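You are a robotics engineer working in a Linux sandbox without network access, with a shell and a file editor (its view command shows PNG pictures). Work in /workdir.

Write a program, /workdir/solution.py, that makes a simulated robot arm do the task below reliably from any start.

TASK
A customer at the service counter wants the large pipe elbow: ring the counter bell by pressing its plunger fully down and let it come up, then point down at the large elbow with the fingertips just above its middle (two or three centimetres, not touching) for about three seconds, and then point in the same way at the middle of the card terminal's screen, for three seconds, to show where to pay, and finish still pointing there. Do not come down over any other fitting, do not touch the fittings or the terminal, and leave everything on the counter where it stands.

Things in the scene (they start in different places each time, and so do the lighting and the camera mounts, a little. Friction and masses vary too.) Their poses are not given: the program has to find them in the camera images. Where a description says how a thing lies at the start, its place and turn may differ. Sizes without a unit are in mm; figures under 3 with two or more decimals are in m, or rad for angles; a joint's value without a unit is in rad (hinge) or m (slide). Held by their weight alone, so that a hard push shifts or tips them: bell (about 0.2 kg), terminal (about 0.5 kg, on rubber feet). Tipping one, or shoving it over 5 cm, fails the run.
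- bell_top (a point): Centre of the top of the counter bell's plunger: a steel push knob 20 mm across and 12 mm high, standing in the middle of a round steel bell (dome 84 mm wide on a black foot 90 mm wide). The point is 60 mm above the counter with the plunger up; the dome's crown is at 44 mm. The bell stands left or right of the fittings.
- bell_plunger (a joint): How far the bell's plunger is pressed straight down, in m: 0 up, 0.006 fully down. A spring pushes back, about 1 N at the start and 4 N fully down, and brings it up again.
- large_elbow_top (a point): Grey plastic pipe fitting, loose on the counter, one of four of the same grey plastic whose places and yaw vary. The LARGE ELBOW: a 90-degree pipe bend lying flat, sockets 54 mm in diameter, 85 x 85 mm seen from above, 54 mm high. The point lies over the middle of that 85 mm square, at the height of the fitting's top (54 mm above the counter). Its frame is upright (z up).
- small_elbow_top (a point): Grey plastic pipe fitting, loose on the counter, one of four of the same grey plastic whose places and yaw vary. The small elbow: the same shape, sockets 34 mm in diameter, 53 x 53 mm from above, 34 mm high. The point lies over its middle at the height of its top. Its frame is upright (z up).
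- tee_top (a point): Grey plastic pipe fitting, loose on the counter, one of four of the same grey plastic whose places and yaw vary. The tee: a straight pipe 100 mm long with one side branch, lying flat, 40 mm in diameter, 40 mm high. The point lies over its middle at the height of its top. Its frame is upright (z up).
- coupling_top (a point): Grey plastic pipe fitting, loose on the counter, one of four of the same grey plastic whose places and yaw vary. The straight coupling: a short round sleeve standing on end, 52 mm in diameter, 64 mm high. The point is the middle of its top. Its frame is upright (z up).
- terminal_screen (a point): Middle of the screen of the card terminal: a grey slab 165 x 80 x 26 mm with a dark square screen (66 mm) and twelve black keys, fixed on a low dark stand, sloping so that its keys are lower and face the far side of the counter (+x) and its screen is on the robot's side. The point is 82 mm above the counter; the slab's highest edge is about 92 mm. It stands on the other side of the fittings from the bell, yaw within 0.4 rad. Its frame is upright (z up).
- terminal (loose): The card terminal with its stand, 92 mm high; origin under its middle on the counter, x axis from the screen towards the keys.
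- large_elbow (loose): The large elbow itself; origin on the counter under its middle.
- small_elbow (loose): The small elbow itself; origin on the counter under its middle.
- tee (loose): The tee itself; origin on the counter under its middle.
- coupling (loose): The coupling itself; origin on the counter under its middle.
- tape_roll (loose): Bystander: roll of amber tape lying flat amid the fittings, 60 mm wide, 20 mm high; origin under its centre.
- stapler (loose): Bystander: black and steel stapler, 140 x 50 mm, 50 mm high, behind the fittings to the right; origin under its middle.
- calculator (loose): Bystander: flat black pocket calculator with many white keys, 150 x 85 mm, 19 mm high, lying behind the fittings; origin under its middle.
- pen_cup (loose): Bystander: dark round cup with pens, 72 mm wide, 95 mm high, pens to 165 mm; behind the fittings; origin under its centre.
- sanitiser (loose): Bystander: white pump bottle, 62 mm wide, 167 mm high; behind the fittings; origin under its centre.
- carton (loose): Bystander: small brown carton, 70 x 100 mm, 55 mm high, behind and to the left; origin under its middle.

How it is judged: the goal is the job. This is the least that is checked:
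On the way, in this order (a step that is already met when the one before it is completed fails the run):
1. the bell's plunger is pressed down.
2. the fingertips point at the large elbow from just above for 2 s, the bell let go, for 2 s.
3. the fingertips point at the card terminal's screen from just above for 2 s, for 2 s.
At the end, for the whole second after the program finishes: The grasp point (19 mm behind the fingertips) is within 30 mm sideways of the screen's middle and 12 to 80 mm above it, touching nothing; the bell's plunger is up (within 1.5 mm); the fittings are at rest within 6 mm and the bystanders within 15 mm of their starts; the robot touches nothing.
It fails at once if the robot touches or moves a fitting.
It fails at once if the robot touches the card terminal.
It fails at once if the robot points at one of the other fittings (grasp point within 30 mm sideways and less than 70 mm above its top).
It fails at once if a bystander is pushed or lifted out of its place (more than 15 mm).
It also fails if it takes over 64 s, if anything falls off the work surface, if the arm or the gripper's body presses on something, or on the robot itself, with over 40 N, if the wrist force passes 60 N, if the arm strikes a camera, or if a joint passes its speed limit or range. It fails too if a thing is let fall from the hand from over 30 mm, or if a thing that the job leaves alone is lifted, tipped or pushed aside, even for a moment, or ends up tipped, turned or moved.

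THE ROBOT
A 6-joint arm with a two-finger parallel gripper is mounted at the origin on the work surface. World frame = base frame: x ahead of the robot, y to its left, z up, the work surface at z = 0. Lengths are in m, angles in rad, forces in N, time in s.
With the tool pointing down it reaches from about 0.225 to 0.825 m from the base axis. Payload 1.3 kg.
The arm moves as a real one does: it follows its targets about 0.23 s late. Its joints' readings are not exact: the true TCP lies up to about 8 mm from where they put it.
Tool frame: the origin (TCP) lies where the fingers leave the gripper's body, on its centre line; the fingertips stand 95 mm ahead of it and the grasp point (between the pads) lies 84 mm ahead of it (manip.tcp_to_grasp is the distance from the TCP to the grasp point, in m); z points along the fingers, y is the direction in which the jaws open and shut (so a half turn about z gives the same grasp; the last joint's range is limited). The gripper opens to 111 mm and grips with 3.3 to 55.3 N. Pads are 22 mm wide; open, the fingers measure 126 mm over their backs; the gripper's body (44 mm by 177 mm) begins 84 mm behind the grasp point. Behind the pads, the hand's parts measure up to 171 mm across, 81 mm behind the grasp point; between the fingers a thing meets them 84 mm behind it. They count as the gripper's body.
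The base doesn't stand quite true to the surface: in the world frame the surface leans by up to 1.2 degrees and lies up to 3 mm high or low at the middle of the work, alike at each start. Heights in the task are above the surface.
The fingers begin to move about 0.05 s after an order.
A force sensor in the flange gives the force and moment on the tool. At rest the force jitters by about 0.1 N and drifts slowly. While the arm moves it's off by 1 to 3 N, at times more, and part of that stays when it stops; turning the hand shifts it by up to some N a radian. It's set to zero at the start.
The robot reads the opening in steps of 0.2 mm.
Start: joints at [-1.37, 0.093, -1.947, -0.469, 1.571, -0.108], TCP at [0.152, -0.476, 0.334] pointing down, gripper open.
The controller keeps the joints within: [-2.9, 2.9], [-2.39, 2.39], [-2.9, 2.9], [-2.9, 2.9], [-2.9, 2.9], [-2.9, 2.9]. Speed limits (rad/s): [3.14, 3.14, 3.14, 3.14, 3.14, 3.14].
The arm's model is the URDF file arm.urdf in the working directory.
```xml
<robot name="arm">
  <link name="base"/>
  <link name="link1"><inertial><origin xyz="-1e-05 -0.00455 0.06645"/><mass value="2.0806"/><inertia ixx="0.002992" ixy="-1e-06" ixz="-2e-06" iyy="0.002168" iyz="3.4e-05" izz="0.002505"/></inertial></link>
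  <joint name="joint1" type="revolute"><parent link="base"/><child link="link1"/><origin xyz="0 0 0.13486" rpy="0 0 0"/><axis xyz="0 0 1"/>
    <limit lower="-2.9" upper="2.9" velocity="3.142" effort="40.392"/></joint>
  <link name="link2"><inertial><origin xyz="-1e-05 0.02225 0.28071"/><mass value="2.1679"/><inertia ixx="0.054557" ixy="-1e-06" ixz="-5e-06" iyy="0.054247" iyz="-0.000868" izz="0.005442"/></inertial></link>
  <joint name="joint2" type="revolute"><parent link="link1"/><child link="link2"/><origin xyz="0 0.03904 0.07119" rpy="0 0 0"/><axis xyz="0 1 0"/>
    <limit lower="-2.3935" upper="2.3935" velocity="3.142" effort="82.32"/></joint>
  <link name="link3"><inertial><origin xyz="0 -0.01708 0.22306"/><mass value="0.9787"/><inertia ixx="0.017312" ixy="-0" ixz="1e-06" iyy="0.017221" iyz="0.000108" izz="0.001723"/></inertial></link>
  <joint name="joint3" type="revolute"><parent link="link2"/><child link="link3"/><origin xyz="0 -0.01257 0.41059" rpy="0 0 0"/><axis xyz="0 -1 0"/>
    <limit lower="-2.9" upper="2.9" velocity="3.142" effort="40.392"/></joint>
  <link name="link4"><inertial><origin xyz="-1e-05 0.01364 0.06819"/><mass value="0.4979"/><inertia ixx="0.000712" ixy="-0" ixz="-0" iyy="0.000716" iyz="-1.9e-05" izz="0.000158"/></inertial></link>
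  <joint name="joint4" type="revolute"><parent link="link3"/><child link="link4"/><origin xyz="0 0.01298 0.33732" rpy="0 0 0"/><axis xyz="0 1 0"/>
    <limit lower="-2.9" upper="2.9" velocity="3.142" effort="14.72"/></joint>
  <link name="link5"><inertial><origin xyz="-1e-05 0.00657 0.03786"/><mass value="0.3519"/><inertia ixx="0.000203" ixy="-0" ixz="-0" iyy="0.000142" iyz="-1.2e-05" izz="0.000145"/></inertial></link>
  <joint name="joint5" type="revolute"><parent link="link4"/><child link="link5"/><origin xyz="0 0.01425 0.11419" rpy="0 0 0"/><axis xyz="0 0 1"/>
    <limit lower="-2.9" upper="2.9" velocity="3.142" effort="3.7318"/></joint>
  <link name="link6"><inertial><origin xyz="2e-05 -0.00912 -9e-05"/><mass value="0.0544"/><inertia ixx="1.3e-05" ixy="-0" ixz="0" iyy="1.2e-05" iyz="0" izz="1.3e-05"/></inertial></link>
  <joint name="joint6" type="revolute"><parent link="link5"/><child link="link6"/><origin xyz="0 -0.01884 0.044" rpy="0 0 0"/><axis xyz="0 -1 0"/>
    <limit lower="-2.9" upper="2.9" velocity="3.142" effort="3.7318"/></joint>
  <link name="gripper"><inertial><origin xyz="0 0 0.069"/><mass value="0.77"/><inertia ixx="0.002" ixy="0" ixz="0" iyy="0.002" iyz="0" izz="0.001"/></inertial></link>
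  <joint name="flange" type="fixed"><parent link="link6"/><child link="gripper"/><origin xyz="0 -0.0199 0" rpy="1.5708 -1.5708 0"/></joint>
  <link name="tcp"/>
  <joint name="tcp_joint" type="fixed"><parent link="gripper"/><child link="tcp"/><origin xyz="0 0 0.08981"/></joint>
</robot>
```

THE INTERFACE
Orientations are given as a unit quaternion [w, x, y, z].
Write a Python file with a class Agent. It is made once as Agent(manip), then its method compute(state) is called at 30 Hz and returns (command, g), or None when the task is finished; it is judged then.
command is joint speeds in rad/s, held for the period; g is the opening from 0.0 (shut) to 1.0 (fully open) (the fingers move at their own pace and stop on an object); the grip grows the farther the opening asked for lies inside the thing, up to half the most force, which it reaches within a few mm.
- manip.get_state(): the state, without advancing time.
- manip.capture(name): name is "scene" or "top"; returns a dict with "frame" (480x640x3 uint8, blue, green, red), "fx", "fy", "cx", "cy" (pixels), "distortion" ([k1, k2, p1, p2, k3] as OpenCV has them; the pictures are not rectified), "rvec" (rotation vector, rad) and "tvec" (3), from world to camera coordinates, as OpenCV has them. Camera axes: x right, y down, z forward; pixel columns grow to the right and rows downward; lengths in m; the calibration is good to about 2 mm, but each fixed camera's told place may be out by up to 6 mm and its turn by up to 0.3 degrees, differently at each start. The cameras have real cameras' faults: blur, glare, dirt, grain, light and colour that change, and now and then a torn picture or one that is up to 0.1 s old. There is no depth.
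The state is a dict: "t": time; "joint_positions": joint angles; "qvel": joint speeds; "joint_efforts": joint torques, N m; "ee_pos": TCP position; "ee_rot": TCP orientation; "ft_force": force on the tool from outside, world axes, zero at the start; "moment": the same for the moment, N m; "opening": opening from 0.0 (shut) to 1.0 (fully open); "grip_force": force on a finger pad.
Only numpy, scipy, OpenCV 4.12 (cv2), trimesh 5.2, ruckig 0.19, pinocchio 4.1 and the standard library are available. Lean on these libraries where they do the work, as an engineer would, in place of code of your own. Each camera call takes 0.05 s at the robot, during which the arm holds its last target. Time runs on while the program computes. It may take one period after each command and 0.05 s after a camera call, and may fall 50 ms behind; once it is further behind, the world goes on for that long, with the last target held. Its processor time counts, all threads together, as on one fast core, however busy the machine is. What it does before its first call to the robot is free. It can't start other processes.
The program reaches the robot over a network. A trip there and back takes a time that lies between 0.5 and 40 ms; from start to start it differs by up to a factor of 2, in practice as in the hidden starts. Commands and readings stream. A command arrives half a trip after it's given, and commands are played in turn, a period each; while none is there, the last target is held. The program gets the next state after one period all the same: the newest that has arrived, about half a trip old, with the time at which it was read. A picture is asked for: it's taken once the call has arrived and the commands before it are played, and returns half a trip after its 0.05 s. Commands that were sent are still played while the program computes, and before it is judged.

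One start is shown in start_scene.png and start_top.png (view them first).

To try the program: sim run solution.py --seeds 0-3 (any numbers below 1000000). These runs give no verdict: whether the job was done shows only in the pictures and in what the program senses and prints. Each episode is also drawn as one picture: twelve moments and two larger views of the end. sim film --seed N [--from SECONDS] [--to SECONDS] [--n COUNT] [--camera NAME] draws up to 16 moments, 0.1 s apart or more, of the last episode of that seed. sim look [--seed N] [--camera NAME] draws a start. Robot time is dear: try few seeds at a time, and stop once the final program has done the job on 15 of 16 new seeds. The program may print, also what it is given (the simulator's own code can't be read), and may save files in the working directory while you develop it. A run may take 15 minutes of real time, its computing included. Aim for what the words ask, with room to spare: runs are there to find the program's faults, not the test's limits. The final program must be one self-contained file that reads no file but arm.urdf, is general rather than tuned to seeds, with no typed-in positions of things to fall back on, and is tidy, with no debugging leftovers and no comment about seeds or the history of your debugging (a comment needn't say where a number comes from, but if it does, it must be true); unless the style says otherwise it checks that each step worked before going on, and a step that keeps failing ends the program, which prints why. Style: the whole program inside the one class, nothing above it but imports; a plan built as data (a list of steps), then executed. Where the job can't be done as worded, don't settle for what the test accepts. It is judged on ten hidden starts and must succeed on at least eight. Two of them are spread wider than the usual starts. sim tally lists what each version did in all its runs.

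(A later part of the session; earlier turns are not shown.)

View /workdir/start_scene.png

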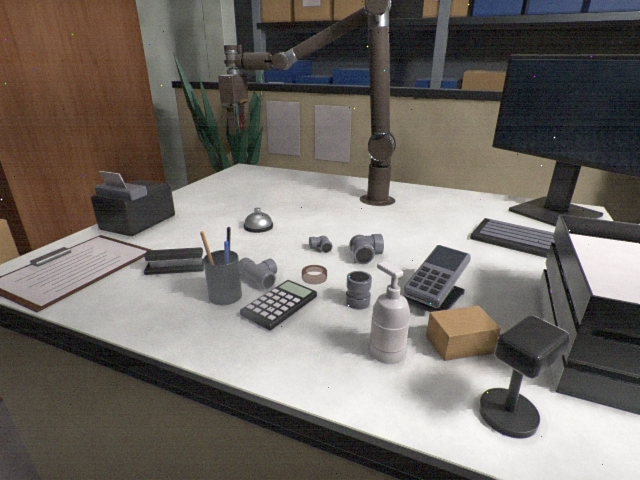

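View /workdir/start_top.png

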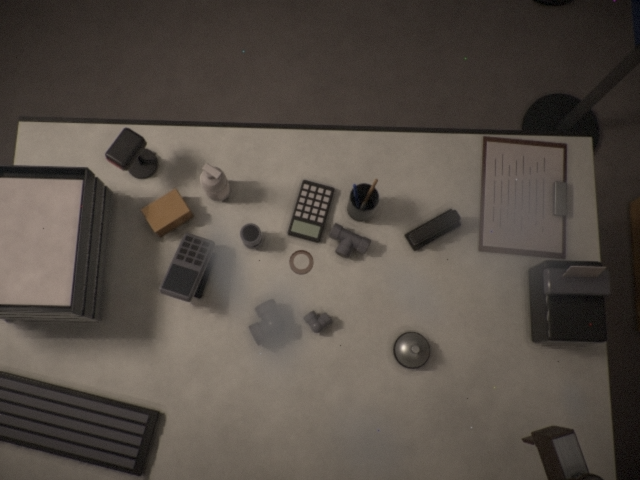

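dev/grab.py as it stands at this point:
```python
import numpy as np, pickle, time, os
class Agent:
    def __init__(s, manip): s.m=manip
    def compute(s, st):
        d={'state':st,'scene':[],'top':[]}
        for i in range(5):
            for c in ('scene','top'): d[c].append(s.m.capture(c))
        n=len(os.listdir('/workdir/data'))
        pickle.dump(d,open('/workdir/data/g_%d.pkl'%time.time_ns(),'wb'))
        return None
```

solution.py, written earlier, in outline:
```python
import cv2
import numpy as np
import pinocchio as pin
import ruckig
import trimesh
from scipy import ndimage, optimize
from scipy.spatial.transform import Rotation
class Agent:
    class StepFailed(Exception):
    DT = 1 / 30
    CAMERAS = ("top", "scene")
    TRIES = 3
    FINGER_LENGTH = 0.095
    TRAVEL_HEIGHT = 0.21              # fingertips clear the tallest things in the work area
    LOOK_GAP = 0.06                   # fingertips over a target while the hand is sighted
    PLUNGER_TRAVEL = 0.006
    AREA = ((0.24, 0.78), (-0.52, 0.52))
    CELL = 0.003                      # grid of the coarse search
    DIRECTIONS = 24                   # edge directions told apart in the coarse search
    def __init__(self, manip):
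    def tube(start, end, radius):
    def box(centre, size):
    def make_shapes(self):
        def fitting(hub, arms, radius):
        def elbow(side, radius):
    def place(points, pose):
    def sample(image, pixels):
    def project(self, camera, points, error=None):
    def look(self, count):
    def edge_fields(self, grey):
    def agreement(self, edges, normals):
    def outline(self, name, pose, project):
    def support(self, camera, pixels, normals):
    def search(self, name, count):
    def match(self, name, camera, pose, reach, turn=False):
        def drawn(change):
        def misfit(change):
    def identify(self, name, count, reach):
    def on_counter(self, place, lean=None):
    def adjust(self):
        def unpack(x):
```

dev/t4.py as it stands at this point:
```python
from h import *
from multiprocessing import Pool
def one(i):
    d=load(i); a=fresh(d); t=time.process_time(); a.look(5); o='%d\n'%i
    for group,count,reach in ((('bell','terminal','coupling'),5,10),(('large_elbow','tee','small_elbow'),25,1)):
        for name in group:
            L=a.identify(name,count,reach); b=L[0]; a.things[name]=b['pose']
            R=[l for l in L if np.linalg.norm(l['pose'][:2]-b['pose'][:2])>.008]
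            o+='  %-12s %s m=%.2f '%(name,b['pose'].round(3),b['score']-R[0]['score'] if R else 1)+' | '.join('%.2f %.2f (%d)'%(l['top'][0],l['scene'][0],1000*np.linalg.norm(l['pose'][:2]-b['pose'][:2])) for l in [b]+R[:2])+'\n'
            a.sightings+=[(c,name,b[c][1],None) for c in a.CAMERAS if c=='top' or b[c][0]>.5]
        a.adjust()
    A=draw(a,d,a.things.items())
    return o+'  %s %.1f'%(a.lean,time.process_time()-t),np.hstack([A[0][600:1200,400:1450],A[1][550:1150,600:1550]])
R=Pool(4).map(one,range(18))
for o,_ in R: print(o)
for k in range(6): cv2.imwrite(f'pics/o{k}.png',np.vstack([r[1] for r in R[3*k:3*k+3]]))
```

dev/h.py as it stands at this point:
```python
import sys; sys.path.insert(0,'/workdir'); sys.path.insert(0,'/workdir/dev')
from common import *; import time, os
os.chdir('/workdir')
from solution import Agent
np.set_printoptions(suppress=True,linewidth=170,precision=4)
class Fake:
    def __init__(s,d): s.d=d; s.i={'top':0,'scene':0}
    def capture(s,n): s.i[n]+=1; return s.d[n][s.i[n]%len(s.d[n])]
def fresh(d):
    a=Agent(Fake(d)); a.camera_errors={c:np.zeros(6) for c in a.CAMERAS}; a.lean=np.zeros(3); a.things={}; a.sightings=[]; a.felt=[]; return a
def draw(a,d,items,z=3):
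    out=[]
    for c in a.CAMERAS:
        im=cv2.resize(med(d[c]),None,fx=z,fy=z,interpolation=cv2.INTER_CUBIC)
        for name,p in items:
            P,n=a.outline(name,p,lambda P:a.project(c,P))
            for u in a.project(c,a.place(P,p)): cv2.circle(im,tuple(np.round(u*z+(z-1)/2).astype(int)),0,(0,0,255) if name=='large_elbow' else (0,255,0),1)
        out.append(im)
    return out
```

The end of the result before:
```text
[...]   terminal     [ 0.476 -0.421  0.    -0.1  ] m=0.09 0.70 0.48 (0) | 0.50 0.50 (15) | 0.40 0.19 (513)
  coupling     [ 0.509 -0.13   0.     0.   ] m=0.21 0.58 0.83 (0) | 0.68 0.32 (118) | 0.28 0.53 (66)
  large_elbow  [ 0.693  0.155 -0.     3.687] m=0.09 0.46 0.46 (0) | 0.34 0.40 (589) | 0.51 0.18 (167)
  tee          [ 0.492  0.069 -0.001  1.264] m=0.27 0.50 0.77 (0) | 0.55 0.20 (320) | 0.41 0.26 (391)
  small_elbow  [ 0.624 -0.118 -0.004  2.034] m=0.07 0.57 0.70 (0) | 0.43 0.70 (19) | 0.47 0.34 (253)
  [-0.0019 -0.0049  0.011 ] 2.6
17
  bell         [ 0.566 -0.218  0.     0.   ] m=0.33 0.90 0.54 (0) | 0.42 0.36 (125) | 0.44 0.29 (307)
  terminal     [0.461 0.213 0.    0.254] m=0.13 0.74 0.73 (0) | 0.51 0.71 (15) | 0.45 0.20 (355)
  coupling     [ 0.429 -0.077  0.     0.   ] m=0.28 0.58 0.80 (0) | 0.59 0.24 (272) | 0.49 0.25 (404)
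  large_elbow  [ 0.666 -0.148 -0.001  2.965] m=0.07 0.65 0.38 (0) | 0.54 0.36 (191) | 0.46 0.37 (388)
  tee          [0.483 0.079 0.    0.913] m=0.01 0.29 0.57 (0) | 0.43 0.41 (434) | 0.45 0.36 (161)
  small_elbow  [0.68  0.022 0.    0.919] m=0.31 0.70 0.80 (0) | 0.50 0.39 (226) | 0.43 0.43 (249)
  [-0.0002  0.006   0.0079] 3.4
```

```bash
cd /workdir/dev; cat > t5.py <<'E'
from h import *
R=[[],[],[],[]]
for i,P in [(5,[.45,.145,.03]),(11,[.615,.21,.03]),(9,[.41,.15,.03]),(16,[.693,.155,.03]),(17,[.666,-.148,.03])]:
    d=load(i); a=fresh(d); a.look(5)
    for k,c in enumerate(a.CAMERAS):
        uv=tuple(map(float,a.project(c,np.array(P)))); f=lambda im:cv2.resize(cv2.getRectSubPix(im,(76,76),uv),None,fx=5,fy=5,interpolation=cv2.INTER_CUBIC)
        R[2*k].append(cv2.normalize(f(med(d[c])),None,0,255,cv2.NORM_MINMAX))
        E=a.edges[c]; hsv=np.dstack([(np.arctan2(E[...,1],E[...,0])%(2*np.pi))*90/np.pi,255+0*E[...,0],255*np.hypot(E[...,0],E[...,1])]).astype(np.uint8)
        R[2*k+1].append(f(cv2.cvtColor(hsv,cv2.COLOR_HSV2BGR)))
cv2.imwrite('pics/z.png',np.vstack([np.hstack(r) for r in R]))
E
python t5.py
```

View /workdir/pics/z.png

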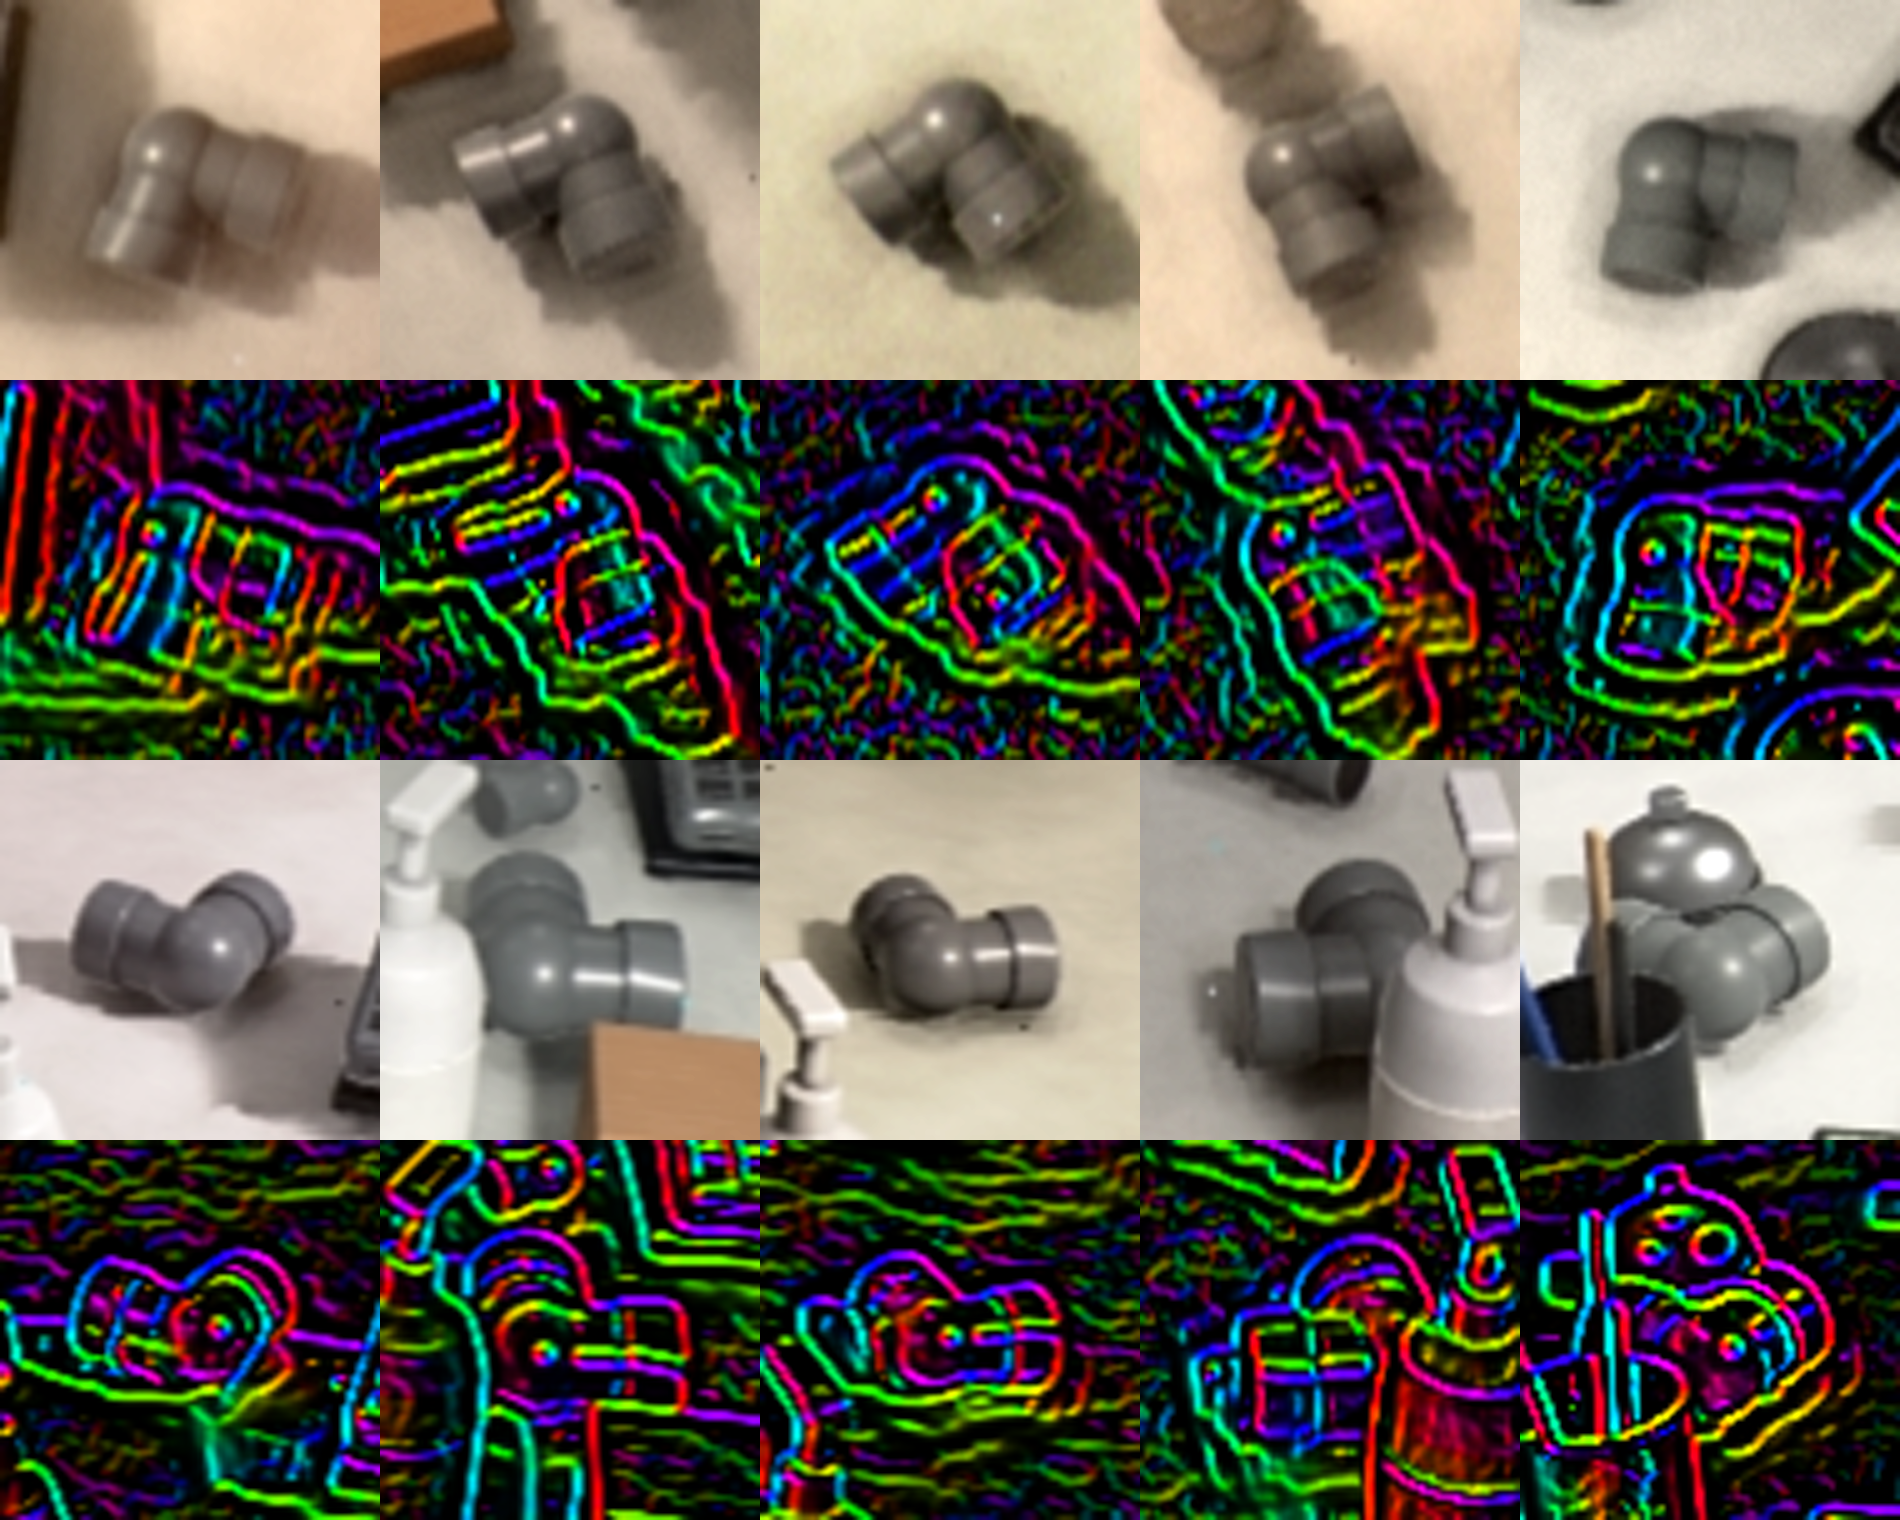

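```bash
cd /workdir; sim run dev/grab.py --seeds 18-47 | grep -c ran; i=18; for f in $(ls data/g_*); do mv $f data/s$i.pkl; i=$((i+1)); done
cat > dev/t6.py <<'E'
from h import *
from multiprocessing import Pool
from scipy import ndimage
import solution
def skin(side=.085,r=.027):
    hub=np.array([r-side/2,r-side/2,r]); L=side-r; P=[];N=[]
    for k in(0,1):
        ax=np.eye(3)[k]; o=np.eye(3)[1-k]
        for t in np.arange(.002,L-.001,.003):
            rr=r if t>L-.9*r else .88*r
            for a in np.arange(0,2*np.pi,.13):
                n=np.cos(a)*o+np.sin(a)*np.array([0,0,1]); p=t*ax+rr*n
                if np.linalg.norm(p)>.96*r and p[1-k]<p[k]: P.append(hub+p); N.append(n)
    import trimesh
    for n in trimesh.creation.icosphere(3).vertices:
        p=.96*r*n
        if not any(p[k]>0 and np.hypot(p[1-k],p[2])<.88*r for k in(0,1)): P.append(hub+p); N.append(n)
    return np.array(P),np.array(N)
SP,SN=skin()
def shade(a,c,img,pose):
    l=a.lenses[c]; eye=-cv2.Rodrigues(l['rvec'])[0].T@l['tvec']; s=eye-pose[:3]; s/=np.linalg.norm(s)
    N=a.place(SN,[0,0,0,pose[3]]); W=a.place(SP,pose); f=N@s; uv=a.project(c,W)
    k=f>.35; N,W,uv,f=N[k],W[k],uv[k],f[k]
    cell=np.round(uv/2).astype(int); cell-=cell.min(0); z=W@s; buf=np.full(cell.max(0)+1,-9.); np.maximum.at(buf,tuple(cell.T),z); k=z>buf[tuple(cell.T)]-.012
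    N,uv,f=N[k],uv[k],f[k]
    col=a.sample(img,uv)[0]; g=np.log(col.mean(1)+5)
    x,y,z=N.T; out=[]
    w=np.sqrt(f); v=np.average((g-np.average(g,weights=f))**2,weights=f)
    for A in (np.c_[x*0+1,N],np.c_[x*0+1,N,x*y,x*z,y*z,x*x,y*y]):
        r=(g-A@np.linalg.lstsq(A*w[:,None],g*w,rcond=None)[0]); e=np.average(r*r,weights=f); out+=[1-e/v]
    ch=np.log(col+5); ch=ch[:,2]-ch[:,0]
    return out+[np.sqrt(e),np.sqrt(v),np.median(g)-a.bg[c],ch.std()]
def one(i):
    d=load(i); a=fresh(d); a.look(5); o=''
    for name in('bell','terminal','coupling'):
        L=a.identify(name,5,10); b=L[0]; a.things[name]=b['pose']; o+=' %s %.2f %.2f'%(name,b['top'][0],b['scene'][0])
        a.sightings+=[(c,name,b[c][1],None) for c in a.CAMERAS if c=='top' or b[c][0]>.5]
    a.adjust()
    img={c:med(d[c]).astype(np.float32) for c in a.CAMERAS}
    G=np.array([[x,y,0] for x in np.arange(.3,.7,.02) for y in np.arange(-.3,.3,.02)])
    a.bg={c:np.log(np.median(a.sample(img[c],a.project(c,G))[0].mean(1))+5) for c in a.CAMERAS}
    a.AREA=((.3,.76),(-.33,.33)); C=[]
    for rank,g in enumerate(a.search('large_elbow',300)):
        if any(np.linalg.norm(g[:2]-p[:2])<.06 for p in a.things.values()): continue
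        t,p,_=a.match('large_elbow','top',g,1,True); s,q,_=a.match('large_elbow','scene',p,1)
        C.append([rank,len(C),*p,t,s,*shade(a,'top',img['top'],p),*shade(a,'scene',img['scene'],q)])
    print(i,o,flush=True)
    return np.array(C),a.things,a.camera_errors
if __name__=='__main__': pickle.dump(Pool(4).map(one,range(48)),open('dev/cands.pkl','wb'))
E
cd dev; time OMP_NUM_THREADS=1 python t6.py
```

```text
30
0  bell 0.91 0.88 terminal 0.71 0.60 coupling 0.72 0.68
9  bell 0.63 0.82 terminal 0.66 0.59 coupling 0.58 0.59
6  bell 0.89 0.83 terminal 0.75 0.66 coupling 0.70 0.82
3  bell 0.89 0.65 terminal 0.73 0.69 coupling 0.54 0.77
10  bell 0.91 0.84 terminal 0.61 0.74 coupling 0.62 0.81
7  bell 0.92 0.81 terminal 0.67 0.66 coupling 0.59 0.75
1  bell 0.88 0.80 terminal 0.76 0.67 coupling 0.66 0.68
4  bell 0.86 0.58 terminal 0.73 0.69 coupling 0.67 0.81
11  bell 0.87 0.87 terminal 0.64 0.70 coupling 0.60 0.85
8  bell 0.88 0.80 terminal 0.75 0.63 coupling 0.64 0.61
2  bell 0.91 0.73 terminal 0.65 0.70 coupling 0.66 0.81
5  bell 0.91 0.85 terminal 0.61 0.71 coupling 0.60 0.83
12  bell 0.83 0.86 terminal 0.75 0.65 coupling 0.74 0.82
21  bell 0.89 0.85 terminal 0.72 0.74 coupling 0.51 0.76
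18  bell 0.90 0.50 terminal 0.57 0.62 coupling 0.59 0.84
15  bell 0.91 0.83 terminal 0.54 0.61 coupling 0.77 0.62
13  bell 0.90 0.82 terminal 0.53 0.68 coupling 0.65 0.82
22  bell 0.62 0.80 terminal 0.62 0.65 coupling 0.56 0.80
19  bell 0.78 0.84 terminal 0.76 0.67 coupling 0.64 0.72
16  bell 0.89 0.88 terminal 0.70 0.48 coupling 0.58 0.83
14  bell 0.88 0.88 terminal 0.74 0.68 coupling 0.66 0.79
23  bell 0.73 0.82 terminal 0.76 0.69 coupling 0.73 0.81
17  bell 0.90 0.54 terminal 0.74 0.73 coupling 0.58 0.80
20  bell 0.89 0.85 terminal 0.76 0.57 coupling 0.67 0.72
24  bell 0.90 0.75 terminal 0.67 0.69 coupling 0.67 0.29
27  bell 0.72 0.83 terminal 0.76 0.59 coupling 0.71 0.79
33  bell 0.91 0.58 terminal 0.76 0.74 coupling 0.68 0.81
30  bell 0.92 0.87 terminal 0.58 0.65 coupling 0.62 0.84
25  bell 0.90 0.81 terminal 0.72 0.71 coupling 0.59 0.72
28  bell 0.90 0.83 terminal 0.61 0.71 coupling 0.55 0.75
34  bell 0.86 0.80 terminal 0.77 0.66 coupling 0.64 0.74
31  bell 0.90 0.67 terminal 0.64 0.72 coupling 0.70 0.81
26  bell 0.90 0.78 terminal 0.69 0.63 coupling 0.47 0.63
29  bell 0.89 0.80 terminal 0.63 0.68 coupling 0.65 0.78
32  bell 0.83 0.85 terminal 0.76 0.67 coupling 0.65 0.70
35  bell 0.59 0.81 terminal 0.76 0.67 coupling 0.69 0.47
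36  bell 0.92 0.74 terminal 0.73 0.62 coupling 0.69 0.73
39  bell 0.88 0.85 terminal 0.74 0.74 coupling 0.64 0.54
45  bell 0.86 0.82 terminal 0.75 0.61 coupling 0.58 0.70
42  bell 0.75 0.55 terminal 0.68 0.65 coupling 0.64 0.79
37  bell 0.77 0.78 terminal 0.75 0.64 coupling 0.63 0.78
40  bell 0.92 0.86 terminal 0.75 0.74 coupling 0.68 0.31
43  bell 0.92 0.64 terminal 0.73 0.72 coupling 0.63 0.78
46  bell 0.89 0.84 terminal 0.66 0.71 coupling 0.63 0.66
38  bell 0.89 0.84 terminal 0.73 0.63 coupling 0.61 0.84
41  bell 0.89 0.68 terminal 0.74 0.76 coupling 0.64 0.75
44  bell 0.88 0.82 terminal 0.70 0.58 coupling 0.58 0.79
47  bell 0.86 0.80 terminal 0.73 0.60 coupling 0.55 0.78

real	1m20.028s
user	4m51.029s
sys	0m1.149s
```

```bash
cd /workdir/dev; cat > t7.py <<'E'
from h import *
D=pickle.load(open('dev/cands.pkl','rb')); T=[]
for i,(C,th,err) in enumerate(D):
    sc=C[:,6]+C[:,7]+.5*C[:,9]+.3*C[:,15]-3*np.maximum(C[:,10]-.12,0)-3*np.maximum(-1.0-C[:,12],0)
    o=np.argsort(-sc); b=C[o[0]]; far=np.linalg.norm(C[:,2:4]-b[2:4],axis=1)>.012; r=[k for k in o if far[k]][0]
    near=(np.linalg.norm(C[:,2:4]-b[2:4],axis=1)<.005)&(np.cos(C[:,5]-b[5])>.97)
    print('%2d rk %3d %3d m %.2f'%(i,C[near,0].min(),C[near,1].min(),sc[o[0]]-sc[r]),b[6:].round(2),'| d=%3d'%(1000*np.linalg.norm(C[r,2:4]-b[2:4])),C[r,6:].round(2))
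    d=load(i); a=fresh(d); a.look(1); a.camera_errors=err; A=draw(a,d,[('large_elbow',b[2:6])],3); 
    T.append(np.hstack([cv2.getRectSubPix(im,(225,225),tuple(map(float,3*a.project(c,b[2:5]+[0,0,.03])))) for im,c in zip(A,a.CAMERAS)]))
for k in(0,1): cv2.imwrite(f'pics/o{k}.png',np.vstack([np.hstack(T[24*k+4*j:24*k+4*j+4]) for j in range(6)]))
E
sed -i 's/linewidth=170/linewidth=250/' h.py; python t7.py
```

View /workdir/pics/o0.png

View /workdir/pics/o1.png

```text
 0 rk   0   0 m 0.57 [ 0.66  0.76  0.78  0.87  0.07  0.19 -0.5   0.05  0.41  0.51  0.08  0.12 -0.51  0.01] | d= 20 [ 0.34  0.75  0.42  0.52  0.14  0.2  -0.5   0.04  0.39  0.47  0.09  0.13 -0.51  0.01]
 1 rk   0   0 m 0.58 [ 0.74  0.65  0.76  0.82  0.07  0.17 -0.55  0.02  0.7   0.78  0.15  0.33 -0.56  0.03] | d= 24 [ 0.31  0.56  0.48  0.81  0.12  0.28 -0.49  0.04  0.53  0.67  0.19  0.33 -0.56  0.02]
 2 rk   0   0 m 0.56 [ 0.73  0.85  0.74  0.83  0.08  0.2  -0.61  0.02  0.82  0.84  0.1   0.24 -0.46  0.06] | d= 43 [ 0.4   0.78  0.34  0.5   0.11  0.16 -0.52  0.02  0.83  0.85  0.1   0.26 -0.47  0.07]
 3 rk   2   2 m 0.67 [ 0.46  0.69  0.83  0.89  0.07  0.21 -0.42  0.05  0.82  0.88  0.09  0.27 -0.42  0.04] | d=358 [ 0.39  0.23  0.61  0.81  0.11  0.24 -0.29  0.11  0.48  0.54  0.13  0.2  -0.24  0.07]
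 4 rk   0   0 m 0.66 [ 0.78  0.66  0.65  0.8   0.07  0.17 -0.55  0.03  0.56  0.61  0.1   0.16 -0.57  0.02] | d= 21 [ 0.42  0.63  0.31  0.38  0.14  0.17 -0.53  0.02  0.56  0.61  0.1   0.16 -0.56  0.02]
 5 rk 163 136 m 0.31 [ 0.35  0.64  0.58  0.64  0.12  0.2  -0.51  0.09  0.65  0.69  0.13  0.23 -0.53  0.03] | d=272 [ 0.39  0.25  0.69  0.79  0.12  0.25 -0.49  0.11  0.46  0.57  0.16  0.25 -0.46  0.04]
 6 rk   0   0 m 0.71 [ 0.7   0.68  0.8   0.84  0.08  0.2  -0.54  0.04  0.87  0.9   0.06  0.18 -0.43  0.01] | d= 19 [ 0.44  0.67  0.12  0.16  0.16  0.17 -0.58  0.04  0.88  0.9   0.06  0.18 -0.42  0.01]
 7 rk   0   0 m 0.66 [ 0.79  0.58  0.68  0.79  0.09  0.2  -0.6   0.02  0.54  0.59  0.22  0.35 -0.72  0.03] | d=279 [ 0.42  0.41  0.42  0.67  0.14  0.25 -0.56  0.03  0.49  0.57  0.23  0.35 -0.69  0.02]
 8 rk   0   0 m 0.42 [ 0.76  0.48  0.75  0.83  0.08  0.2  -0.53  0.05  0.46  0.58  0.15  0.23 -0.61  0.05] | d=255 [ 0.44  0.32  0.56  0.81  0.06  0.14 -0.47  0.09  0.8   0.85  0.16  0.43 -0.95  0.11]
 9 rk   2   2 m 0.19 [ 0.36  0.55  0.63  0.75  0.1   0.2  -0.43  0.03  0.63  0.71  0.12  0.23 -0.43  0.03] | d=292 [ 0.39  0.28  0.65  0.82  0.12  0.29 -0.16  0.12  0.76  0.82  0.03  0.07 -0.14  0.04]
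10 rk   0   0 m 0.47 [ 0.73  0.71  0.69  0.8   0.09  0.21 -0.59  0.02  0.78  0.79  0.12  0.27 -0.53  0.02] | d= 19 [ 0.54  0.7   0.19  0.35  0.14  0.17 -0.56  0.03  0.78  0.79  0.12  0.27 -0.53  0.02]
11 rk   5   3 m 0.09 [ 0.45  0.45  0.45  0.64  0.19  0.31 -0.31  0.04  0.4   0.65  0.2   0.33 -0.62  0.02] | d=146 [ 0.27  0.41  0.29  0.69  0.14  0.25 -0.38  0.01  0.39  0.48  0.13  0.19 -0.81  0.04]
12 rk   3   3 m 0.84 [ 0.66  0.75  0.82  0.87  0.05  0.14 -0.48  0.02  0.68  0.71  0.11  0.2  -0.59  0.02] | d=398 [ 0.3   0.28  0.85  0.91  0.03  0.11 -0.34  0.01  0.56  0.6   0.05  0.08 -0.46  0.01]
13 rk   0   0 m 0.71 [ 0.53  0.82  0.77  0.82  0.08  0.18 -0.57  0.02  0.71  0.75  0.08  0.16 -0.56  0.02] | d=330 [ 0.39  0.21  0.78  0.93  0.06  0.22 -0.27  0.09  0.63  0.68  0.03  0.06 -0.3   0.03]
14 rk   0   0 m 0.60 [ 0.59  0.76  0.71  0.8   0.08  0.17 -0.54  0.02  0.78  0.8   0.08  0.17 -0.49  0.03] | d= 30 [ 0.22  0.78  0.26  0.35  0.12  0.15 -0.53  0.03  0.66  0.71  0.11  0.2  -0.49  0.03]
15 rk   0   0 m 0.52 [ 0.77  0.72  0.71  0.81  0.08  0.19 -0.65  0.02  0.64  0.71  0.09  0.16 -0.62  0.01] | d= 36 [ 0.45  0.7   0.49  0.56  0.14  0.21 -0.55  0.02  0.63  0.7   0.09  0.16 -0.63  0.01]
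16 rk   1   1 m 0.45 [ 0.46  0.46  0.72  0.78  0.1   0.2  -0.47  0.03  0.29  0.46  0.18  0.24 -0.42  0.03] | d=222 [ 0.4   0.3   0.38  0.49  0.17  0.23 -0.41  0.04  0.58  0.63  0.14  0.23 -0.38  0.02]
17 rk   0   0 m 0.42 [ 0.65  0.38  0.76  0.81  0.07  0.16 -0.66  0.01  0.71  0.74  0.29  0.58 -0.71  0.09] | d=465 [ 0.32  0.29  0.69  0.87  0.07  0.18 -0.46  0.13  0.6   0.66  0.2   0.34 -0.93  0.15]
18 rk 138 111 m 0.09 [ 0.33  0.32  0.76  0.9   0.08  0.25 -0.35  0.14  0.8   0.83  0.13  0.3  -0.53  0.08] | d=344 [ 0.34  0.58  0.41  0.48  0.16  0.23 -0.54  0.05  0.76  0.76  0.07  0.15 -0.39  0.05]
19 rk   0   0 m 0.42 [ 0.71  0.6   0.67  0.77  0.09  0.2  -0.58  0.04  0.77  0.79  0.11  0.25 -0.55  0.04] | d= 35 [ 0.47  0.57  0.51  0.56  0.14  0.2  -0.57  0.04  0.8   0.82  0.11  0.25 -0.55  0.03]
20 rk   0   0 m 0.74 [ 0.64  0.74  0.72  0.83  0.07  0.17 -0.54  0.03  0.67  0.78  0.07  0.15 -0.44  0.05] | d=195 [ 0.44  0.25  0.53  0.76  0.08  0.17 -0.35  0.07  0.69  0.72  0.16  0.3  -0.77  0.11]
21 rk   0   0 m 0.78 [ 0.78  0.66  0.66  0.77  0.09  0.18 -0.54  0.02  0.8   0.84  0.12  0.31 -0.62  0.05] | d= 19 [ 0.37  0.55  0.24  0.38  0.14  0.17 -0.5   0.04  0.73  0.78  0.15  0.31 -0.62  0.05]
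22 rk   0   0 m 0.54 [ 0.65  0.68  0.72  0.8   0.1   0.21 -0.43  0.08  0.25  0.63  0.19  0.31 -0.48  0.03] | d=199 [ 0.38  0.39  0.59  0.74  0.1   0.2  -0.3   0.14  0.66  0.77  0.13  0.27 -0.28  0.09]
23 rk   2   2 m 0.70 [ 0.63  0.73  0.76  0.79  0.07  0.15 -0.51  0.02  0.76  0.8   0.1   0.22 -0.59  0.1 ] | d=406 [ 0.48  0.28  0.07  0.57  0.03  0.05 -0.36  0.09  0.74  0.82  0.11  0.26 -0.48  0.09]
24 rk   0   0 m 0.90 [ 0.76  0.74  0.82  0.86  0.07  0.2  -0.55  0.03  0.65  0.68  0.12  0.21 -0.58  0.02] | d=431 [ 0.29  0.28  0.73  0.86  0.1   0.26 -0.18  0.1   0.65  0.8   0.06  0.14 -0.19  0.05]
25 rk   0   0 m 0.58 [ 0.68  0.67  0.65  0.81  0.1   0.22 -0.5   0.02  0.81  0.82  0.08  0.18 -0.41  0.01] | d= 53 [ 0.43  0.62  0.18  0.35  0.13  0.17 -0.41  0.02  0.78  0.79  0.08  0.18 -0.41  0.01]
26 rk   0   0 m 1.03 [ 0.64  0.69  0.89  0.91  0.06  0.2  -0.37  0.03  0.75  0.82  0.11  0.27 -0.27  0.01] | d=213 [ 0.32  0.17  0.62  0.8   0.15  0.33 -0.6   0.11  0.53  0.63  0.19  0.32 -0.33  0.04]
27 rk   0   0 m 0.64 [ 0.65  0.7   0.79  0.83  0.08  0.19 -0.56  0.01  0.76  0.82  0.09  0.2  -0.53  0.01] | d=361 [ 0.4   0.32  0.58  0.86  0.08  0.2  -0.39  0.12  0.62  0.75  0.08  0.16 -0.41  0.05]
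28 rk   0   0 m 0.79 [ 0.7   0.65  0.79  0.84  0.08  0.21 -0.44  0.02  0.7   0.78  0.17  0.35 -0.48  0.02] | d=284 [ 0.29  0.35  0.54  0.83  0.14  0.34 -0.49  0.04  0.57  0.79  0.18  0.38 -0.4   0.03]
29 rk   2   2 m 0.38 [ 0.58  0.67  0.72  0.79  0.09  0.2  -0.57  0.04  0.86  0.87  0.06  0.18 -0.46  0.02] | d= 33 [ 0.41  0.69  0.26  0.4   0.13  0.17 -0.55  0.03  0.88  0.89  0.06  0.18 -0.46  0.02]
30 rk   0   0 m 0.79 [ 0.78  0.75  0.71  0.81  0.1   0.24 -0.53  0.01  0.79  0.81  0.07  0.17 -0.46  0.01] | d= 20 [ 0.46  0.71  0.23  0.32  0.18  0.21 -0.54  0.02  0.73  0.73  0.09  0.17 -0.45  0.01]
31 rk   0   0 m 0.60 [ 0.72  0.51  0.67  0.76  0.1   0.21 -0.5   0.01  0.14  0.28  0.32  0.38 -0.45  0.01] | d=168 [ 0.32  0.21  0.78  0.85  0.1   0.26 -0.35  0.15  0.38  0.45  0.1   0.13 -0.27  0.08]
32 rk   1   1 m 0.74 [ 0.62  0.69  0.78  0.83  0.06  0.14 -0.53  0.06  0.79  0.84  0.11  0.26 -0.64  0.03] | d= 17 [ 0.32  0.57  0.27  0.4   0.14  0.18 -0.49  0.06  0.62  0.65  0.16  0.27 -0.64  0.03]
33 rk   0   0 m 0.30 [ 0.78  0.31  0.74  0.82  0.08  0.19 -0.56  0.03  0.51  0.54  0.23  0.34 -0.57  0.03] | d=138 [ 0.37  0.43  0.61  0.79  0.09  0.19 -0.2   0.09  0.44  0.53  0.25  0.37 -0.88  0.18]
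34 rk   0   0 m 0.72 [ 0.65  0.65  0.68  0.73  0.1   0.2  -0.63  0.03  0.55  0.69  0.18  0.32 -0.67  0.09] | d=452 [ 0.28  0.31  0.52  0.73  0.1   0.19 -0.29  0.19  0.57  0.63  0.25  0.42 -0.84  0.26]
35 rk   0   0 m 0.61 [ 0.81  0.72  0.74  0.82  0.08  0.19 -0.6   0.02  0.79  0.8   0.1   0.22 -0.57  0.02] | d= 21 [ 0.52  0.71  0.29  0.38  0.15  0.19 -0.58  0.02  0.77  0.78  0.1   0.22 -0.57  0.02]
36 rk   0   0 m 0.70 [ 0.77  0.81  0.79  0.84  0.06  0.15 -0.56  0.06  0.57  0.62  0.15  0.24 -0.68  0.04] | d= 36 [ 0.41  0.7   0.39  0.45  0.11  0.15 -0.48  0.04  0.52  0.53  0.17  0.25 -0.66  0.04]
37 rk   0   0 m 0.63 [ 0.74  0.63  0.62  0.74  0.12  0.23 -0.59  0.02  0.58  0.63  0.16  0.27 -0.48  0.01] | d= 21 [ 0.48  0.63  0.23  0.27  0.16  0.19 -0.6   0.03  0.56  0.61  0.17  0.26 -0.48  0.02]
38 rk   0   0 m 0.37 [ 0.57  0.57  0.62  0.71  0.11  0.2  -0.53  0.05  0.14  0.23  0.22  0.25 -0.47  0.03] | d=289 [ 0.4   0.2   0.78  0.92  0.08  0.27 -0.25  0.09  0.39  0.42  0.03  0.03 -0.21  0.02]
39 rk   0   0 m 0.33 [ 0.72  0.74  0.74  0.85  0.07  0.19 -0.62  0.02  0.61  0.66  0.13  0.22 -0.6   0.03] | d= 30 [ 0.47  0.74  0.67  0.74  0.11  0.21 -0.54  0.04  0.6   0.61  0.14  0.22 -0.58  0.03]
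40 rk   5   5 m 0.66 [ 0.66  0.71  0.77  0.82  0.07  0.16 -0.55  0.02  0.71  0.8   0.11  0.25 -0.63  0.07] | d= 25 [ 0.25  0.67  0.39  0.71  0.16  0.3  -0.47  0.03  0.64  0.72  0.13  0.25 -0.65  0.07]
41 rk   0   0 m 0.45 [ 0.61  0.56  0.64  0.72  0.08  0.16 -0.38  0.02  0.5   0.65  0.22  0.36 -0.44  0.03] | d= 26 [ 0.34  0.54  0.31  0.39  0.11  0.14 -0.42  0.04  0.5   0.63  0.22  0.37 -0.44  0.03]
42 rk   0   0 m 0.71 [ 0.61  0.84  0.73  0.82  0.09  0.22 -0.5   0.04  0.67  0.7   0.08  0.15 -0.51  0.03] | d= 28 [ 0.23  0.84  0.5   0.52  0.18  0.26 -0.52  0.04  0.67  0.72  0.08  0.15 -0.51  0.03]
43 rk   2   2 m 0.48 [ 0.63  0.67  0.77  0.81  0.08  0.18 -0.56  0.02  0.73  0.76  0.11  0.23 -0.39  0.01] | d= 22 [ 0.33  0.66  0.39  0.68  0.16  0.28 -0.46  0.02  0.72  0.74  0.11  0.22 -0.39  0.01]
44 rk  59  40 m 0.40 [ 0.35  0.59  0.69  0.74  0.11  0.21 -0.31  0.02  0.75  0.8   0.13  0.29 -0.41  0.03] | d=431 [ 0.23  0.29  0.61  0.89  0.15  0.45 -0.01  0.01  0.86  0.94  0.17  0.69  0.13  0.04]
45 rk   1   1 m 0.21 [ 0.49  0.35  0.74  0.8   0.09  0.21 -0.34  0.03  0.61  0.7   0.17  0.31 -0.19  0.05] | d=185 [ 0.26  0.27  0.77  0.89  0.09  0.27 -0.19  0.17  0.78  0.84  0.1   0.25 -0.37  0.07]
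46 rk   0   0 m 0.83 [ 0.78  0.62  0.69  0.8   0.09  0.2  -0.5   0.02  0.72  0.79  0.13  0.3  -0.41  0.02] | d=257 [ 0.39  0.23  0.59  0.77  0.12  0.24 -0.49  0.03  0.59  0.64  0.11  0.18 -0.36  0.03]
47 rk   0   0 m 0.83 [ 0.64  0.71  0.88  0.91  0.06  0.18 -0.34  0.04  0.76  0.84  0.13  0.32 -0.4   0.03] | d=118 [ 0.42  0.32  0.38  0.59  0.14  0.22 -0.4   0.03  0.72  0.81  0.15  0.36 -0.54  0.04]
```

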